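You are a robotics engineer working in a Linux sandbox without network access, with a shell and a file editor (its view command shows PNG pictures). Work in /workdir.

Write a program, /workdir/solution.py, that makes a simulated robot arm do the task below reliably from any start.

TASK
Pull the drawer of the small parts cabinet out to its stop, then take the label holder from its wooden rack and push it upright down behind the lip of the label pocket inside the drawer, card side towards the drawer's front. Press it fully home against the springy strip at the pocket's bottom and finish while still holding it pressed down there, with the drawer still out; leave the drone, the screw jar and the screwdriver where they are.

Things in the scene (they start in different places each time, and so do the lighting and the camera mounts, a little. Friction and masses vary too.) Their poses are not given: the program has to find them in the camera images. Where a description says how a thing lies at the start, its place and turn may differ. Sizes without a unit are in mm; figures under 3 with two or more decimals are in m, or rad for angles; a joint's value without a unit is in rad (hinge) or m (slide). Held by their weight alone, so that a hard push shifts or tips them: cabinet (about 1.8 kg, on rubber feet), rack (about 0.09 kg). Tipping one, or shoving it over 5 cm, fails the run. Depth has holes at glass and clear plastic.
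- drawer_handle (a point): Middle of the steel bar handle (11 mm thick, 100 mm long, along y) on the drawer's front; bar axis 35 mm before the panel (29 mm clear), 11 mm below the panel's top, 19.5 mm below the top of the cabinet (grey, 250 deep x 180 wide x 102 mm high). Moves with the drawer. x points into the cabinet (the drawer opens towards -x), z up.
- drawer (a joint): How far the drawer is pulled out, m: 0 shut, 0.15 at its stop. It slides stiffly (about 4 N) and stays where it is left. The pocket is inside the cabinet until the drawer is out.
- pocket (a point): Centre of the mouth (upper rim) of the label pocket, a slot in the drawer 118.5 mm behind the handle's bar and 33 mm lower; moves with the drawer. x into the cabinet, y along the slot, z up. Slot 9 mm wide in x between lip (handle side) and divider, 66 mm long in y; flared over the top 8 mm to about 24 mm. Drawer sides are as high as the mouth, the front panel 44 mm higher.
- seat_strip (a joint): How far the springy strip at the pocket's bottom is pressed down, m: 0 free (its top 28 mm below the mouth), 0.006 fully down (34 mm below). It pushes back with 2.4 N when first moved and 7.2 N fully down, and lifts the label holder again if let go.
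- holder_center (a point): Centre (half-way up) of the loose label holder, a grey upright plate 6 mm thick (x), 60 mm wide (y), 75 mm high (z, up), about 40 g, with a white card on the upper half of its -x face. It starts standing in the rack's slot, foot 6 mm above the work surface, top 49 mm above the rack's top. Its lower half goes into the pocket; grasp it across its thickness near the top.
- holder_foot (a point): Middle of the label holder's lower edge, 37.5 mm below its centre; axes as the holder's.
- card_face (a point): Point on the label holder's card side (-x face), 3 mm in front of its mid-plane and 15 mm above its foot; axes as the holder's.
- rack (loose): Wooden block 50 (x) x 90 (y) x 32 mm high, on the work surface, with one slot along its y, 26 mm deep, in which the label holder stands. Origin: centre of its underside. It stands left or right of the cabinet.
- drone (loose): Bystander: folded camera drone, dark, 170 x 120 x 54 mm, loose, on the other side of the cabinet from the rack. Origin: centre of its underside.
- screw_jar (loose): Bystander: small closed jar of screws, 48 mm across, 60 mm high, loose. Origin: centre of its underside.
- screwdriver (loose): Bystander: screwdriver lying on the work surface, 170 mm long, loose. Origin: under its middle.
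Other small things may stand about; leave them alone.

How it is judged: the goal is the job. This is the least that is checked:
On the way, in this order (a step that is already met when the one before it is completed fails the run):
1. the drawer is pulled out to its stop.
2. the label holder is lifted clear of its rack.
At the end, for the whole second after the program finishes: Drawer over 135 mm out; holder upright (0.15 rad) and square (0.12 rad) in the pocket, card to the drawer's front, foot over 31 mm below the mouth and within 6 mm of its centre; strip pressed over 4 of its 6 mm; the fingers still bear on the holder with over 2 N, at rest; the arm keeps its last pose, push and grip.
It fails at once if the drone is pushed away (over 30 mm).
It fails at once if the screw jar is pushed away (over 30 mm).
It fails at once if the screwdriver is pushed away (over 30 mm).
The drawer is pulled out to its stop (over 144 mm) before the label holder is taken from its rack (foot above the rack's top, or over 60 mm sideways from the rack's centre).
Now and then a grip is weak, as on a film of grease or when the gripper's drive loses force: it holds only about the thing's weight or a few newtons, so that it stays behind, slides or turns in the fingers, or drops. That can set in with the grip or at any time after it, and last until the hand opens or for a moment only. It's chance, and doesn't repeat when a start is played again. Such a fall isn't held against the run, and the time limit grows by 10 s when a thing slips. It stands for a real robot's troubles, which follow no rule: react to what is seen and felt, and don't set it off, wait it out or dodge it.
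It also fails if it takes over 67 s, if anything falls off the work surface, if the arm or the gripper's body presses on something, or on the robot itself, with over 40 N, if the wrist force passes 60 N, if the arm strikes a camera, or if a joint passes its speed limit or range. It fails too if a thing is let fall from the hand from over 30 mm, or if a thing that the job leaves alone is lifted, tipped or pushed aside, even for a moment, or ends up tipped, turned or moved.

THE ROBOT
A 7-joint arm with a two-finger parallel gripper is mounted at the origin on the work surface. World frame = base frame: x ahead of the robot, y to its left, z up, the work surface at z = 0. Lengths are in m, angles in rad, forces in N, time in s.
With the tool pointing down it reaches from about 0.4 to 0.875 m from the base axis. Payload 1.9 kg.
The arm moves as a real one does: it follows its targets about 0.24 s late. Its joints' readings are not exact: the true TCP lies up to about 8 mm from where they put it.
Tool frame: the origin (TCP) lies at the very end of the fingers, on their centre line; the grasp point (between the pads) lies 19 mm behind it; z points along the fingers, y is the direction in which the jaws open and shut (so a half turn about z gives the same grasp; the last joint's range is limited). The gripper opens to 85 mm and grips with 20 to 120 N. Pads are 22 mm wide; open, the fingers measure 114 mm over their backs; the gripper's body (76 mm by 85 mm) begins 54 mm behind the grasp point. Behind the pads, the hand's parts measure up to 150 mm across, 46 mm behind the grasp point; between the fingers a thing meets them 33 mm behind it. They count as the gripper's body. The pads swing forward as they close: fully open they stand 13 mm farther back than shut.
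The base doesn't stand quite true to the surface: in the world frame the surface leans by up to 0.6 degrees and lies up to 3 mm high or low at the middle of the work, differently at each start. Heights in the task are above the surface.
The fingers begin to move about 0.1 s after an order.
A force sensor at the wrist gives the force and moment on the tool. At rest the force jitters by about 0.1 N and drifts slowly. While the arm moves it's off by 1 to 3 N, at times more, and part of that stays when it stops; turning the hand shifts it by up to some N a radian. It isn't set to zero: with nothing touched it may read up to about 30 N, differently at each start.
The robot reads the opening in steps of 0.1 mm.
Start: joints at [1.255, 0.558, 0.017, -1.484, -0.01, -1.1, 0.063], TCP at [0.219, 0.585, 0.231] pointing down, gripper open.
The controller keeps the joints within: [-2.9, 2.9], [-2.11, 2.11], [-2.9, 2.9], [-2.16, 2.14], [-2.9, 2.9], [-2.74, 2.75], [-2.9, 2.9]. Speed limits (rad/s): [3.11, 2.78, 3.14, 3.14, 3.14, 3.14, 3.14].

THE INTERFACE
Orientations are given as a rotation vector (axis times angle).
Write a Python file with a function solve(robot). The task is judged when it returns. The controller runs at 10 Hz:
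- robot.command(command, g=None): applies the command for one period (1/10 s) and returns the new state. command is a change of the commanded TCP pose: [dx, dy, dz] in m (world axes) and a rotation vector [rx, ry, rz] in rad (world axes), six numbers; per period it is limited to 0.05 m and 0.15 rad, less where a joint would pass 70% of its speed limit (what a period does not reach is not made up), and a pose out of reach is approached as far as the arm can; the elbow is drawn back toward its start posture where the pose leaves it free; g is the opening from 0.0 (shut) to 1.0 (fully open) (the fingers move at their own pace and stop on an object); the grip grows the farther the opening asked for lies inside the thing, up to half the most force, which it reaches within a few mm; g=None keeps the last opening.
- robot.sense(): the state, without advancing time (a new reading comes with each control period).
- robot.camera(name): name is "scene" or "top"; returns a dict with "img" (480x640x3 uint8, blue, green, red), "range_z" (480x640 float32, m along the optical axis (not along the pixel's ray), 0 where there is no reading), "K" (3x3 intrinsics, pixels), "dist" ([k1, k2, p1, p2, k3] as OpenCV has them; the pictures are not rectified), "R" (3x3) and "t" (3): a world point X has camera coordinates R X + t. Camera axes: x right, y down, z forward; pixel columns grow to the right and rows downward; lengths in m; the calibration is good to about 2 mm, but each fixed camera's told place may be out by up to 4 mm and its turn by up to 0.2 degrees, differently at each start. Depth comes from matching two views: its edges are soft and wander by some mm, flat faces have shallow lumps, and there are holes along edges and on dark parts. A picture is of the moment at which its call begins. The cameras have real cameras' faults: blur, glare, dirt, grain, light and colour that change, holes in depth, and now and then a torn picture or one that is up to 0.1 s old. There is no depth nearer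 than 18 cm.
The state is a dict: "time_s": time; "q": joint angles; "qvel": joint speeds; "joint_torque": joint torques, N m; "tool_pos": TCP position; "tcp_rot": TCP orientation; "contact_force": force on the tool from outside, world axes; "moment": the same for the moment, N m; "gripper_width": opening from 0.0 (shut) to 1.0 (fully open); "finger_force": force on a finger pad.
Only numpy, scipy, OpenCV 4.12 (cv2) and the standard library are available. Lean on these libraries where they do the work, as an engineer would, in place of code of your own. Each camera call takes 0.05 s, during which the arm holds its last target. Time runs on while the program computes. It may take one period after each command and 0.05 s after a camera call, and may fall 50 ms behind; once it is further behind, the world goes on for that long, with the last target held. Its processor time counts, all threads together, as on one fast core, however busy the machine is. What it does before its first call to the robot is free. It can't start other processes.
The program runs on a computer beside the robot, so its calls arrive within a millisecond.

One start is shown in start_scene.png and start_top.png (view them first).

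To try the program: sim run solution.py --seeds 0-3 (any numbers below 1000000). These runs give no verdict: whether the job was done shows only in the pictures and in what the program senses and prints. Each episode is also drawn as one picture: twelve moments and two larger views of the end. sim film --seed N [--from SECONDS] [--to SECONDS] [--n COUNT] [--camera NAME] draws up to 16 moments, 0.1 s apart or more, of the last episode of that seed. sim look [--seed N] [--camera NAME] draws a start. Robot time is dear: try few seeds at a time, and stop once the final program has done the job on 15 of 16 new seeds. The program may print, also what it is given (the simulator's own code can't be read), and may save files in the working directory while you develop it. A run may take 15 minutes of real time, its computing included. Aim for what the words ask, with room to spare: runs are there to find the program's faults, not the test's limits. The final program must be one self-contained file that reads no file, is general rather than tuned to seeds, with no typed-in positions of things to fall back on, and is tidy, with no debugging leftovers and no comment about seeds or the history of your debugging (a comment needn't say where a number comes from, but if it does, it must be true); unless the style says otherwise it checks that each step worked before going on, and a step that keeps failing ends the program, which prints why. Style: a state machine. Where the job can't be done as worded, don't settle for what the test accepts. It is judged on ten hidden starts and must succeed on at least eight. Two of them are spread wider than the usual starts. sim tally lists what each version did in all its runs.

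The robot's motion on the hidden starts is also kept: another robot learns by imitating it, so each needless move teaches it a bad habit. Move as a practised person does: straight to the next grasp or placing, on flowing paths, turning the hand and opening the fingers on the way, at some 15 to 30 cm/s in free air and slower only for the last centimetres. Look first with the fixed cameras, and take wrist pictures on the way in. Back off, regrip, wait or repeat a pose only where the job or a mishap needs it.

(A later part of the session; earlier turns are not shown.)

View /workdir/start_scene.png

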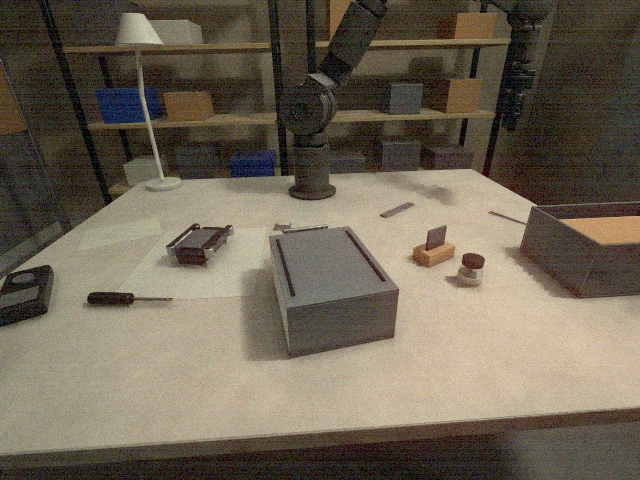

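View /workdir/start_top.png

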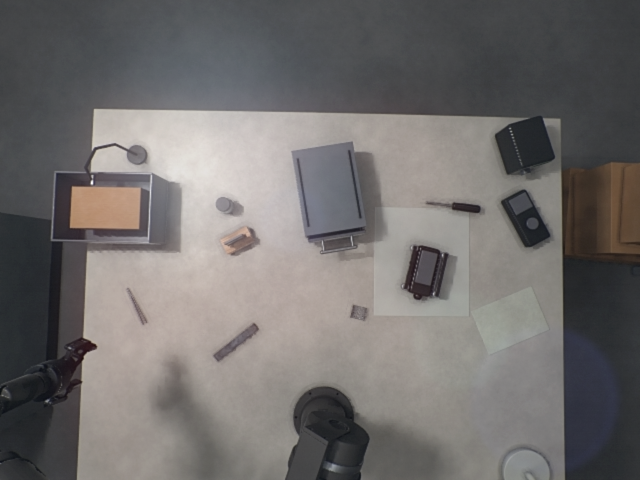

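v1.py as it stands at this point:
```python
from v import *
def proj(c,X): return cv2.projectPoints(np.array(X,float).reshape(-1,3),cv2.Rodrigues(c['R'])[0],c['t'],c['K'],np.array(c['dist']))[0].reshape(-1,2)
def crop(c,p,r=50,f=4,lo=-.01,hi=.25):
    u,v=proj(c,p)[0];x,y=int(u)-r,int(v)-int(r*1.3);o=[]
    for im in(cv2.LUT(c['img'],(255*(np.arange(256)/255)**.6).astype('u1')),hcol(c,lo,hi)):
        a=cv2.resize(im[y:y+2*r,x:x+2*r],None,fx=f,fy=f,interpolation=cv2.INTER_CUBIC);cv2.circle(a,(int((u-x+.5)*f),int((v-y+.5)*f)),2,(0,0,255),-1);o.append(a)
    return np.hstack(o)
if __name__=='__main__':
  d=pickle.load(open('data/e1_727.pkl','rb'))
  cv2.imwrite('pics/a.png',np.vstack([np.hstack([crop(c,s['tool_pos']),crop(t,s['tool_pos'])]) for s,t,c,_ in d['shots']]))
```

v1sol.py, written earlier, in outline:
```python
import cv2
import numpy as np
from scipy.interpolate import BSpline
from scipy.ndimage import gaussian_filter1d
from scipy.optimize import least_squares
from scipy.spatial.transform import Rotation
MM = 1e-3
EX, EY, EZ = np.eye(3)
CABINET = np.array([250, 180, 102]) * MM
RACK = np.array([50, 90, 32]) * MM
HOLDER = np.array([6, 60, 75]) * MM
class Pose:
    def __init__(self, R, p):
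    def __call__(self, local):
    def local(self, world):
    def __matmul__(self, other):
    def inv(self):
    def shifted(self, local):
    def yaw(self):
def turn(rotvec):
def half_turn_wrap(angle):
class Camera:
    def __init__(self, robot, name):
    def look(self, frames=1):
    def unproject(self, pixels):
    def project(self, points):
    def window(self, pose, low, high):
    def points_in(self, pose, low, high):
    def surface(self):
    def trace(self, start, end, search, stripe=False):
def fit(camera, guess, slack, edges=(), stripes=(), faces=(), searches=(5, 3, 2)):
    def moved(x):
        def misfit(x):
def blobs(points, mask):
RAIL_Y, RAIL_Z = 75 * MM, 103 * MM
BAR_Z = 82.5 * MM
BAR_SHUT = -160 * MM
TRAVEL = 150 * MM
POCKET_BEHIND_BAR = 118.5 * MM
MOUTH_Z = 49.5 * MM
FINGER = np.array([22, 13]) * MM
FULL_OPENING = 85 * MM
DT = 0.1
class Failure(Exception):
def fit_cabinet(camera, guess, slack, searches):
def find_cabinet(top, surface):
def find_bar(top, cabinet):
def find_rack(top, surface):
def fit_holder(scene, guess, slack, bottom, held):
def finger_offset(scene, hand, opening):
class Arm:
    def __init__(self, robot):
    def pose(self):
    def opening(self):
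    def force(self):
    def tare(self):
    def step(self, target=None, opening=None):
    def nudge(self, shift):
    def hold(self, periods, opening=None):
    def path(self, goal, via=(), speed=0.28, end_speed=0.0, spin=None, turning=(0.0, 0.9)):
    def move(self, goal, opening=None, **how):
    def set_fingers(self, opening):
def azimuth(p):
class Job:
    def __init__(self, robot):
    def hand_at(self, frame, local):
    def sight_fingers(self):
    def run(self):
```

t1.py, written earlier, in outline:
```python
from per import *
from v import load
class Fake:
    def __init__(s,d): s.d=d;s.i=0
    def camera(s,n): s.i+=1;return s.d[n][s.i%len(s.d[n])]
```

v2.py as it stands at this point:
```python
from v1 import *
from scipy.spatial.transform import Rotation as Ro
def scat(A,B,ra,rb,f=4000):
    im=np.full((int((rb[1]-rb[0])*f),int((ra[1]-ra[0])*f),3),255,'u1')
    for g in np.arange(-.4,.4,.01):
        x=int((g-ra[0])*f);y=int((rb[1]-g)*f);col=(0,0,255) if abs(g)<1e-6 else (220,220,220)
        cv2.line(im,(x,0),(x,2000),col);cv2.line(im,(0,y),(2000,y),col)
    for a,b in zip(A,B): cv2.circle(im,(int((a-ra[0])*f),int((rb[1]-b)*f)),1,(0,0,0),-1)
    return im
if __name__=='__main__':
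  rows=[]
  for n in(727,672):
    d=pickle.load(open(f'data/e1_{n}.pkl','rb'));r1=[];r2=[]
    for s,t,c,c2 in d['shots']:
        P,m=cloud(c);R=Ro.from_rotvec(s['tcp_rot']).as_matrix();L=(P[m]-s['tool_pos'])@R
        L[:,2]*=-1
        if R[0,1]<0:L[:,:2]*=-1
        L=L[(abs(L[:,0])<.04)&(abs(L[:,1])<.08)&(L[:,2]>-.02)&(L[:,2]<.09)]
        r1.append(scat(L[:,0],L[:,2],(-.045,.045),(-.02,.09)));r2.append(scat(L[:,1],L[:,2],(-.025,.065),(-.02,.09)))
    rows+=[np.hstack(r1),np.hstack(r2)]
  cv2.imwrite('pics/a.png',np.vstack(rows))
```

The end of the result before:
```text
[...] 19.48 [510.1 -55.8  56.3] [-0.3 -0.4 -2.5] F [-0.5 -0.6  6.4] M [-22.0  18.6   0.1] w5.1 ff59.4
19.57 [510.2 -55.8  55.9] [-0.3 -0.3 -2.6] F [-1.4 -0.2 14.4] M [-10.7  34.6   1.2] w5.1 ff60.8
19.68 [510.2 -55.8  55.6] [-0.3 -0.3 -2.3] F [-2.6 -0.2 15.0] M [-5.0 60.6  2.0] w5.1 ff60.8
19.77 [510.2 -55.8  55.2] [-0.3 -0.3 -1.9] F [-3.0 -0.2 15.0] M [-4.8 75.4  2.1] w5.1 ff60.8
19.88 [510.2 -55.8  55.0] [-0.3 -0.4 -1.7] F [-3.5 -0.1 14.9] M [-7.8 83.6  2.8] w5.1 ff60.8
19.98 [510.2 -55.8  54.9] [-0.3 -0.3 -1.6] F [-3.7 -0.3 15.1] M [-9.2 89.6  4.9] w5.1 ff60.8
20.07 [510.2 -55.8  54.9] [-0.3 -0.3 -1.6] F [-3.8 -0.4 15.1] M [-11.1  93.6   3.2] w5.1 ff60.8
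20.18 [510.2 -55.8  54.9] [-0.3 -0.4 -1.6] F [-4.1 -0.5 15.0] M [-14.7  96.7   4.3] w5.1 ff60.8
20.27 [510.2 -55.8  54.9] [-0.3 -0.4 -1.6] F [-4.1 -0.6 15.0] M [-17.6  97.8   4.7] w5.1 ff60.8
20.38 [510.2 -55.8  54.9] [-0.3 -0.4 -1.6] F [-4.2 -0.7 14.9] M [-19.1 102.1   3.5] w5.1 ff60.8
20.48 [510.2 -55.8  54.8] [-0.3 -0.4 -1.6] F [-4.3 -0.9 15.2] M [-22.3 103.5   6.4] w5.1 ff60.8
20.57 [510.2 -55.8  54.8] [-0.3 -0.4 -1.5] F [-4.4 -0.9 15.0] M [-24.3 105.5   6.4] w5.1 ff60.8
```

```bash
cd /workdir; cat > v3.py <<'E'
from v1 import *
import sys
rows=[]
for n in sys.argv[1].split(','):
    d=pickle.load(open(f'data/r{n}.pkl','rb'));S=[x for x in d['shots'] if x[0]=='scene'];print([round(x[1]['time_s'],1) for x in S])
    ims=[crop(S[int(i)][2],S[int(i)][1]['tool_pos']-[0,0,.03],r=50,f=4) for i in sys.argv[2].split(',')]
    rows+=[np.hstack([i[:,:400] for i in ims]),np.hstack([i[:,400:] for i in ims])]
cv2.imwrite('pics/a.png',np.vstack(rows))
E
python3 v3.py 2,3 7,9,11,13
```

View /workdir/pics/a.png

View /workdir/pics/film_12_3.png

```bash
cd /workdir; cat > v4.py <<'E'
from v1sol import *
from t1 import ortho
import pickle
class F:
    def __init__(s,l): s.l=list(l)
    def camera(s,n): return s.l.pop(0)
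o=[]
for n in(2,3):
    d=pickle.load(open(f'data/r{n}.pkl','rb'));T=[x[2] for x in d['shots'] if x[0]=='top']
    top=Camera(F(T),'top').look(3);S=top.surface();ct=find_cabinet(top,S);top.look(2)
    a=ortho(top,ct,(-.35,-.1),(-.1,.1),.0495,2400);o.append(255*(a.clip(0,255)/255)**.6)
    top.image=cv2.applyColorMap((np.clip(ct.local(top.cloud)[...,2]/.07,0,1)*255).astype('u1'),cv2.COLORMAP_TURBO).astype('f4');o.append(ortho(top,ct,(-.35,-.1),(-.1,.1),.0495,2400))
cv2.imwrite('pics/b.png',np.hstack(o).clip(0,255).astype('u1'))
E
python3 v4.py
```

View /workdir/pics/b.png

```text
[0.1, 0.2, 0.2, 3.8, 3.9, 4.1, 11.6, 11.8, 11.9, 13.4, 15.3, 15.5, 15.6, 20.6]
[0.1, 0.2, 0.2, 3.5, 3.6, 3.8, 11.8, 12.0, 12.1, 13.6, 16.0, 16.2, 16.3, 21.0]
```

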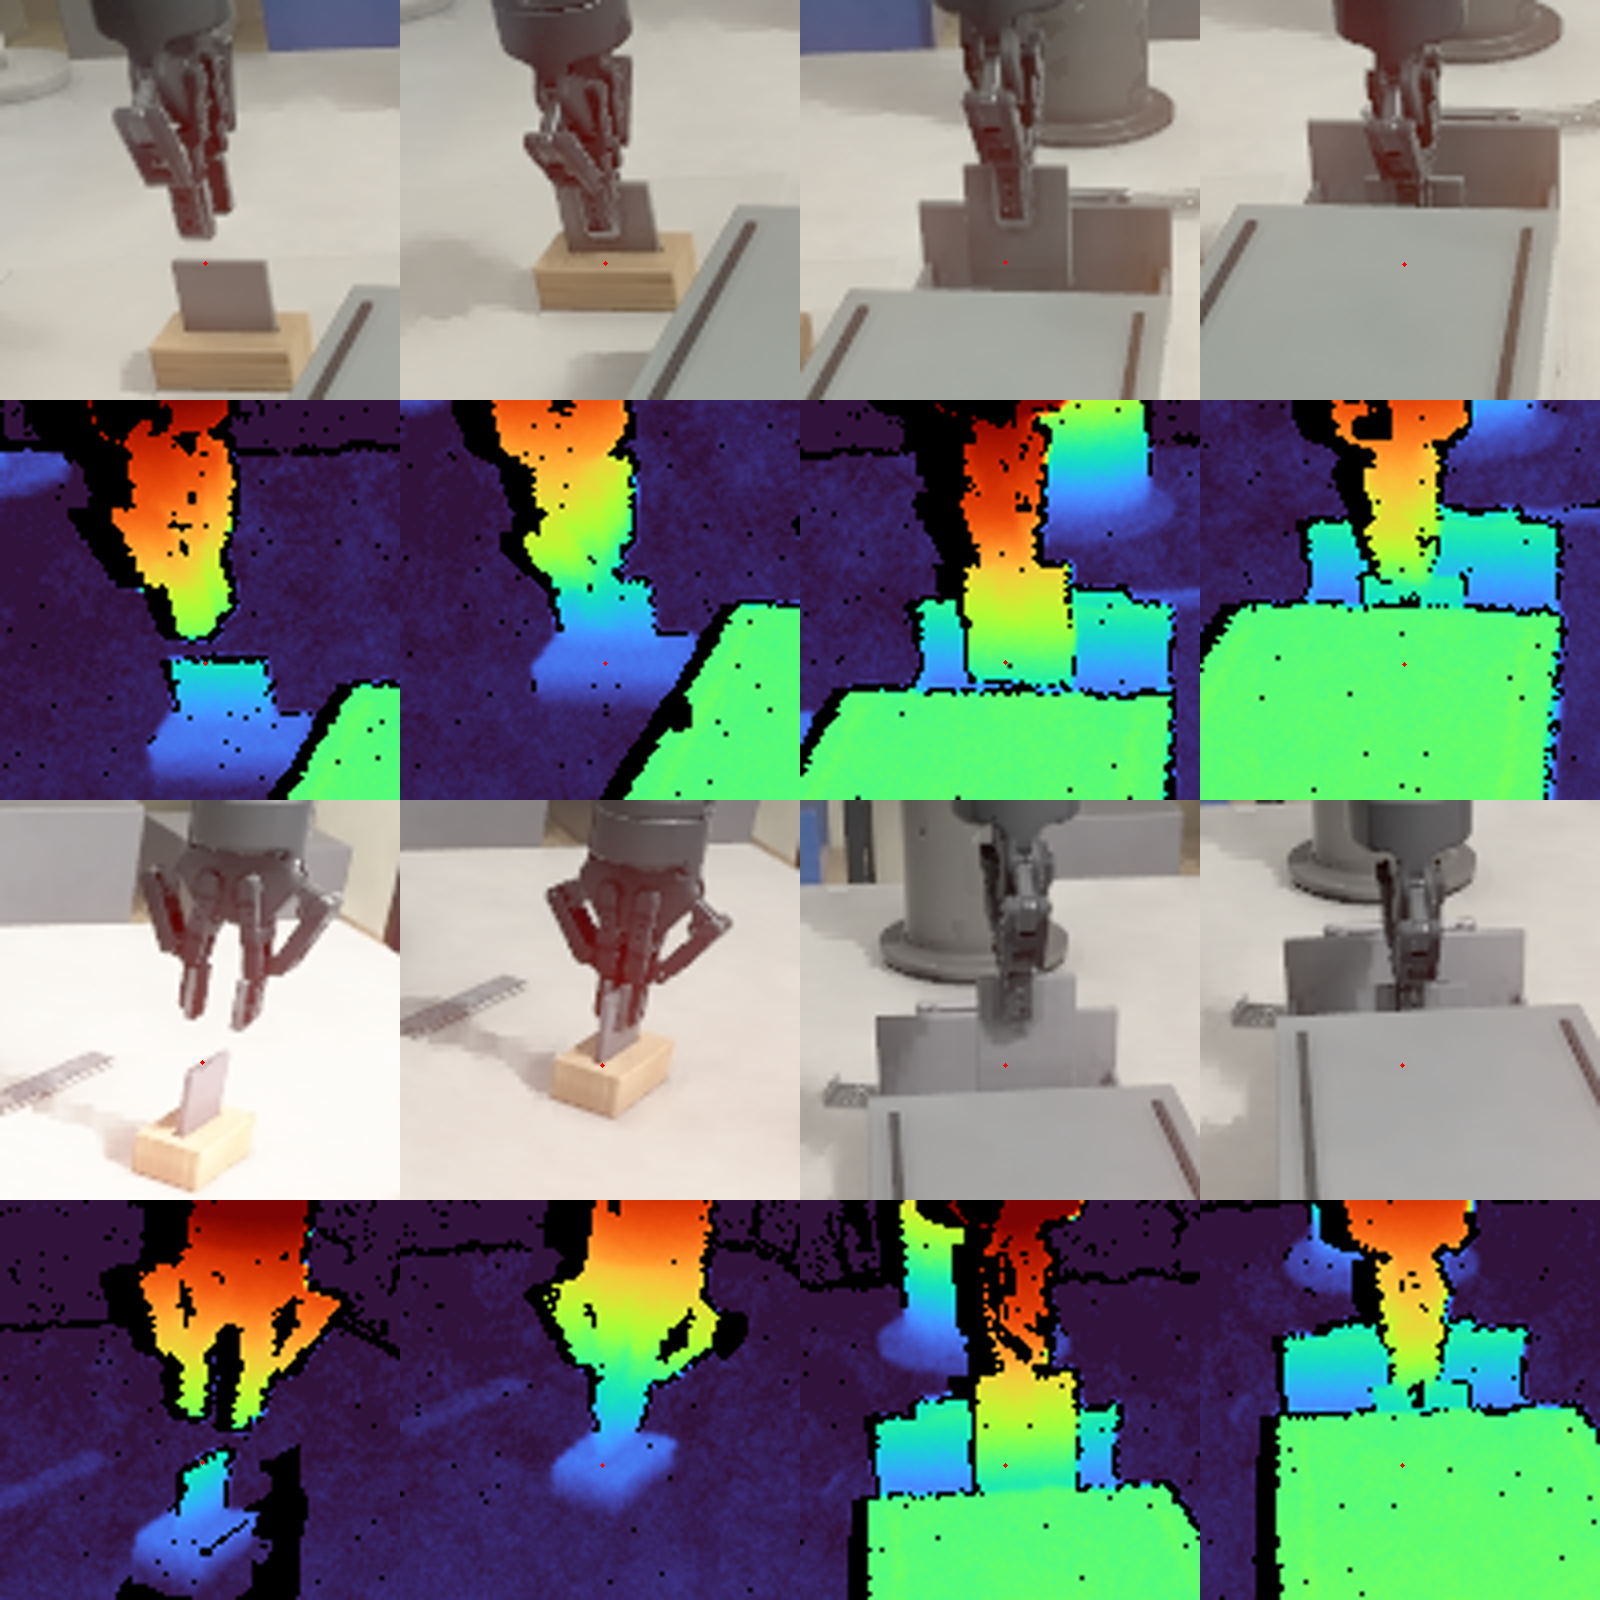

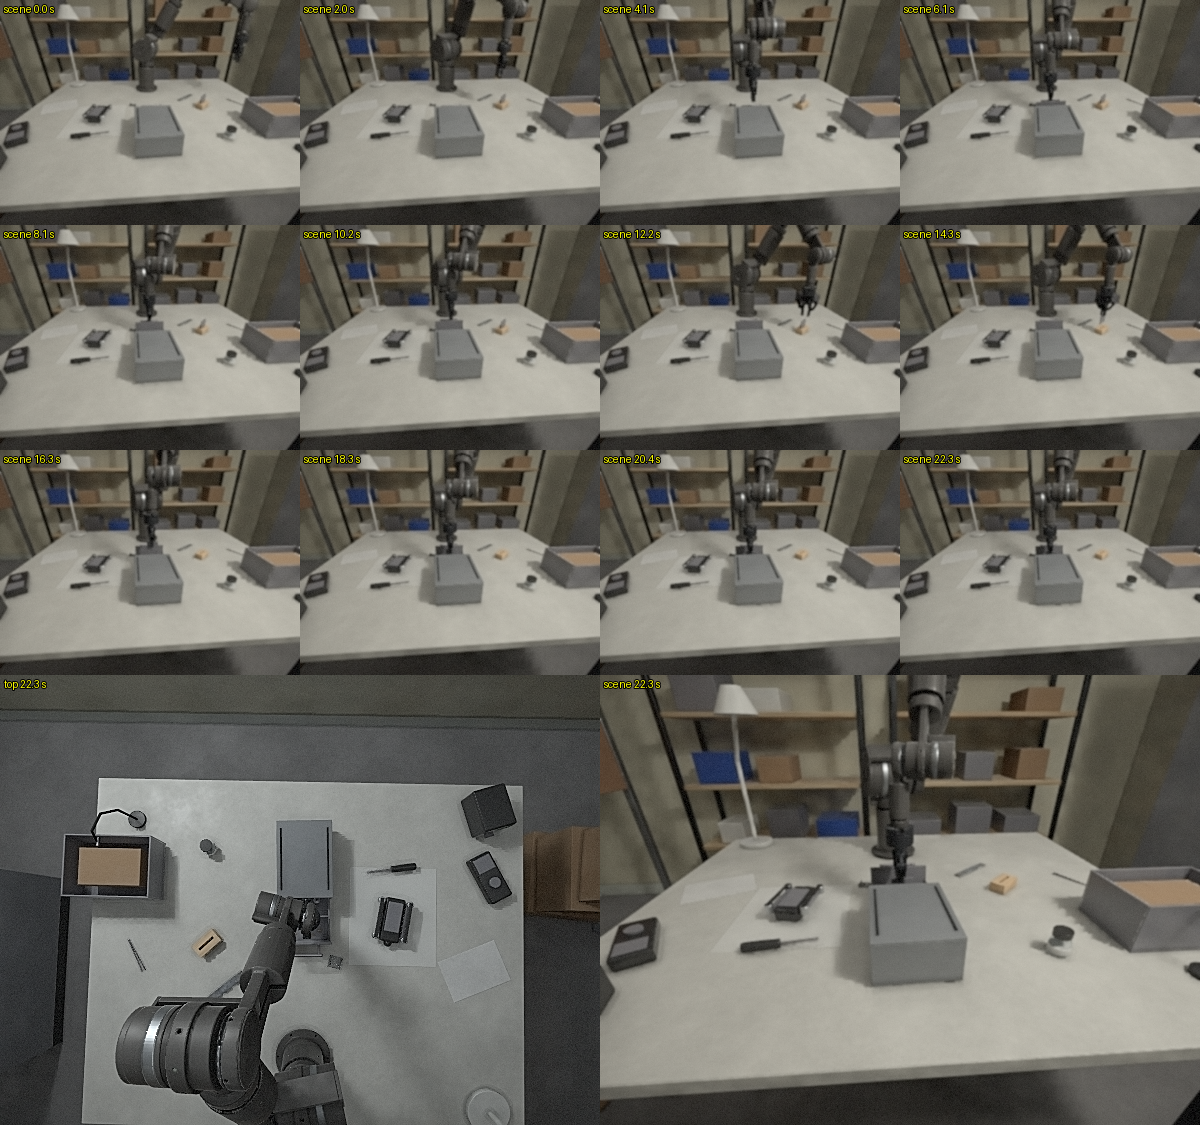

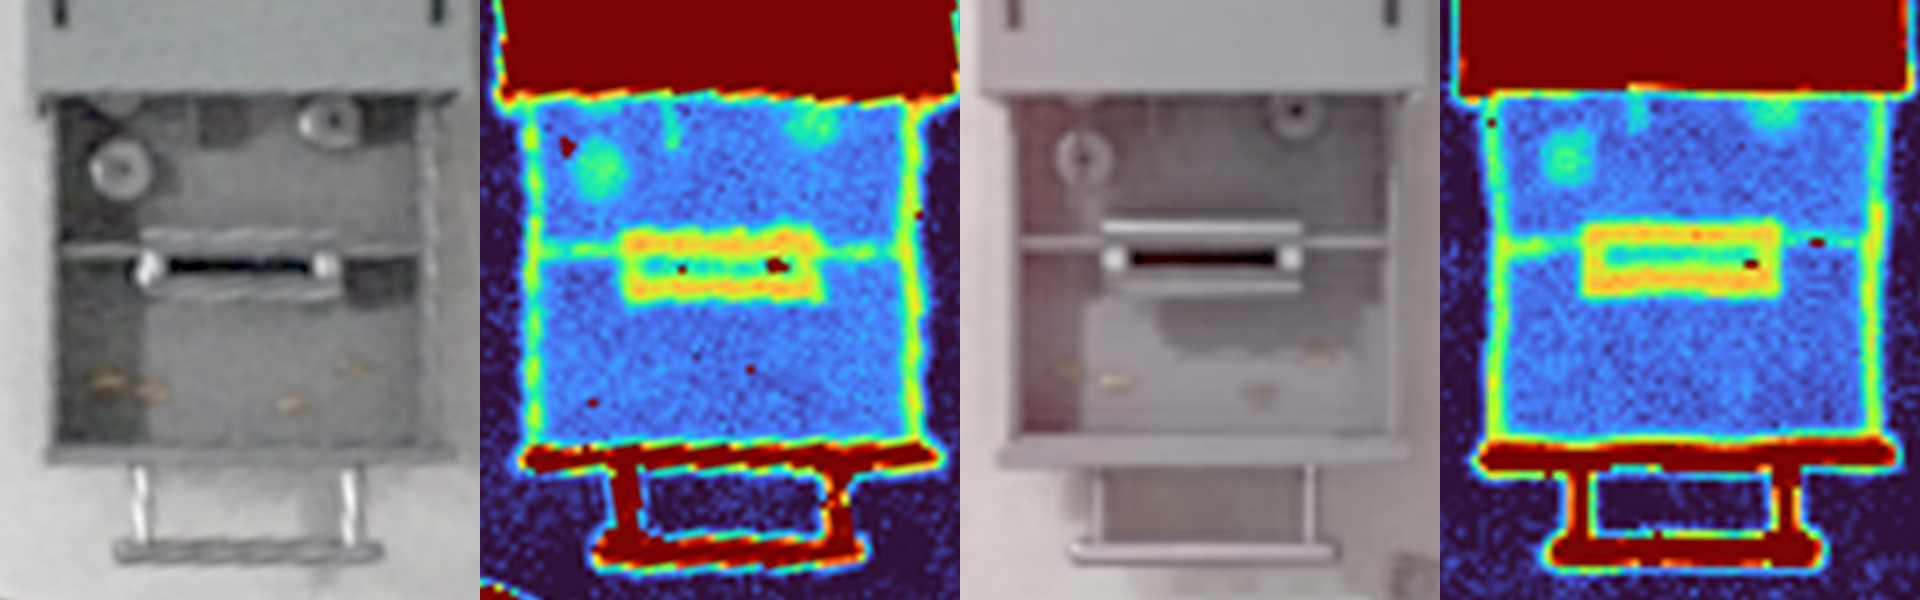

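```bash
cd /workdir; cat > v5.py <<'E'
from v2 import *
r1=[];r2=[]
for n,idx in((2,(4,7,11)),(3,(4,7,11))):
    d=pickle.load(open(f'data/r{n}.pkl','rb'));S=[x for x in d['shots'] if x[0]=='scene']
    for i in idx:
        _,s,c=S[i];P,m=cloud(c);R=Ro.from_rotvec(s['tcp_rot']).as_matrix();L=P[m]-s['tool_pos']
        v=-c['R'].T@c['t']-s['tool_pos'];v[2]=0;v/=np.linalg.norm(v);u=np.cross([0,0,1],v);L=L@np.c_[u,v,[0,0,1]]
        L=L[(abs(L[:,0])<.08)&(abs(L[:,1])<.1)&(L[:,2]>-.02)&(L[:,2]<.26)]
        k=abs(L[:,0]-.007)<.012
        r1.append(scat(L[k,1],L[k,2],(-.01,.07),(-.01,.26)))
        k=(L[:,2]>.145)&(L[:,2]<.175);r2.append(scat(L[k,0],L[k,1],(-.04,.04),(-.01,.07)))
cv2.imwrite('pics/a.png',np.vstack([np.hstack(r1),np.hstack(r2)]))
E
python3 v5.py
```

View /workdir/pics/a.png

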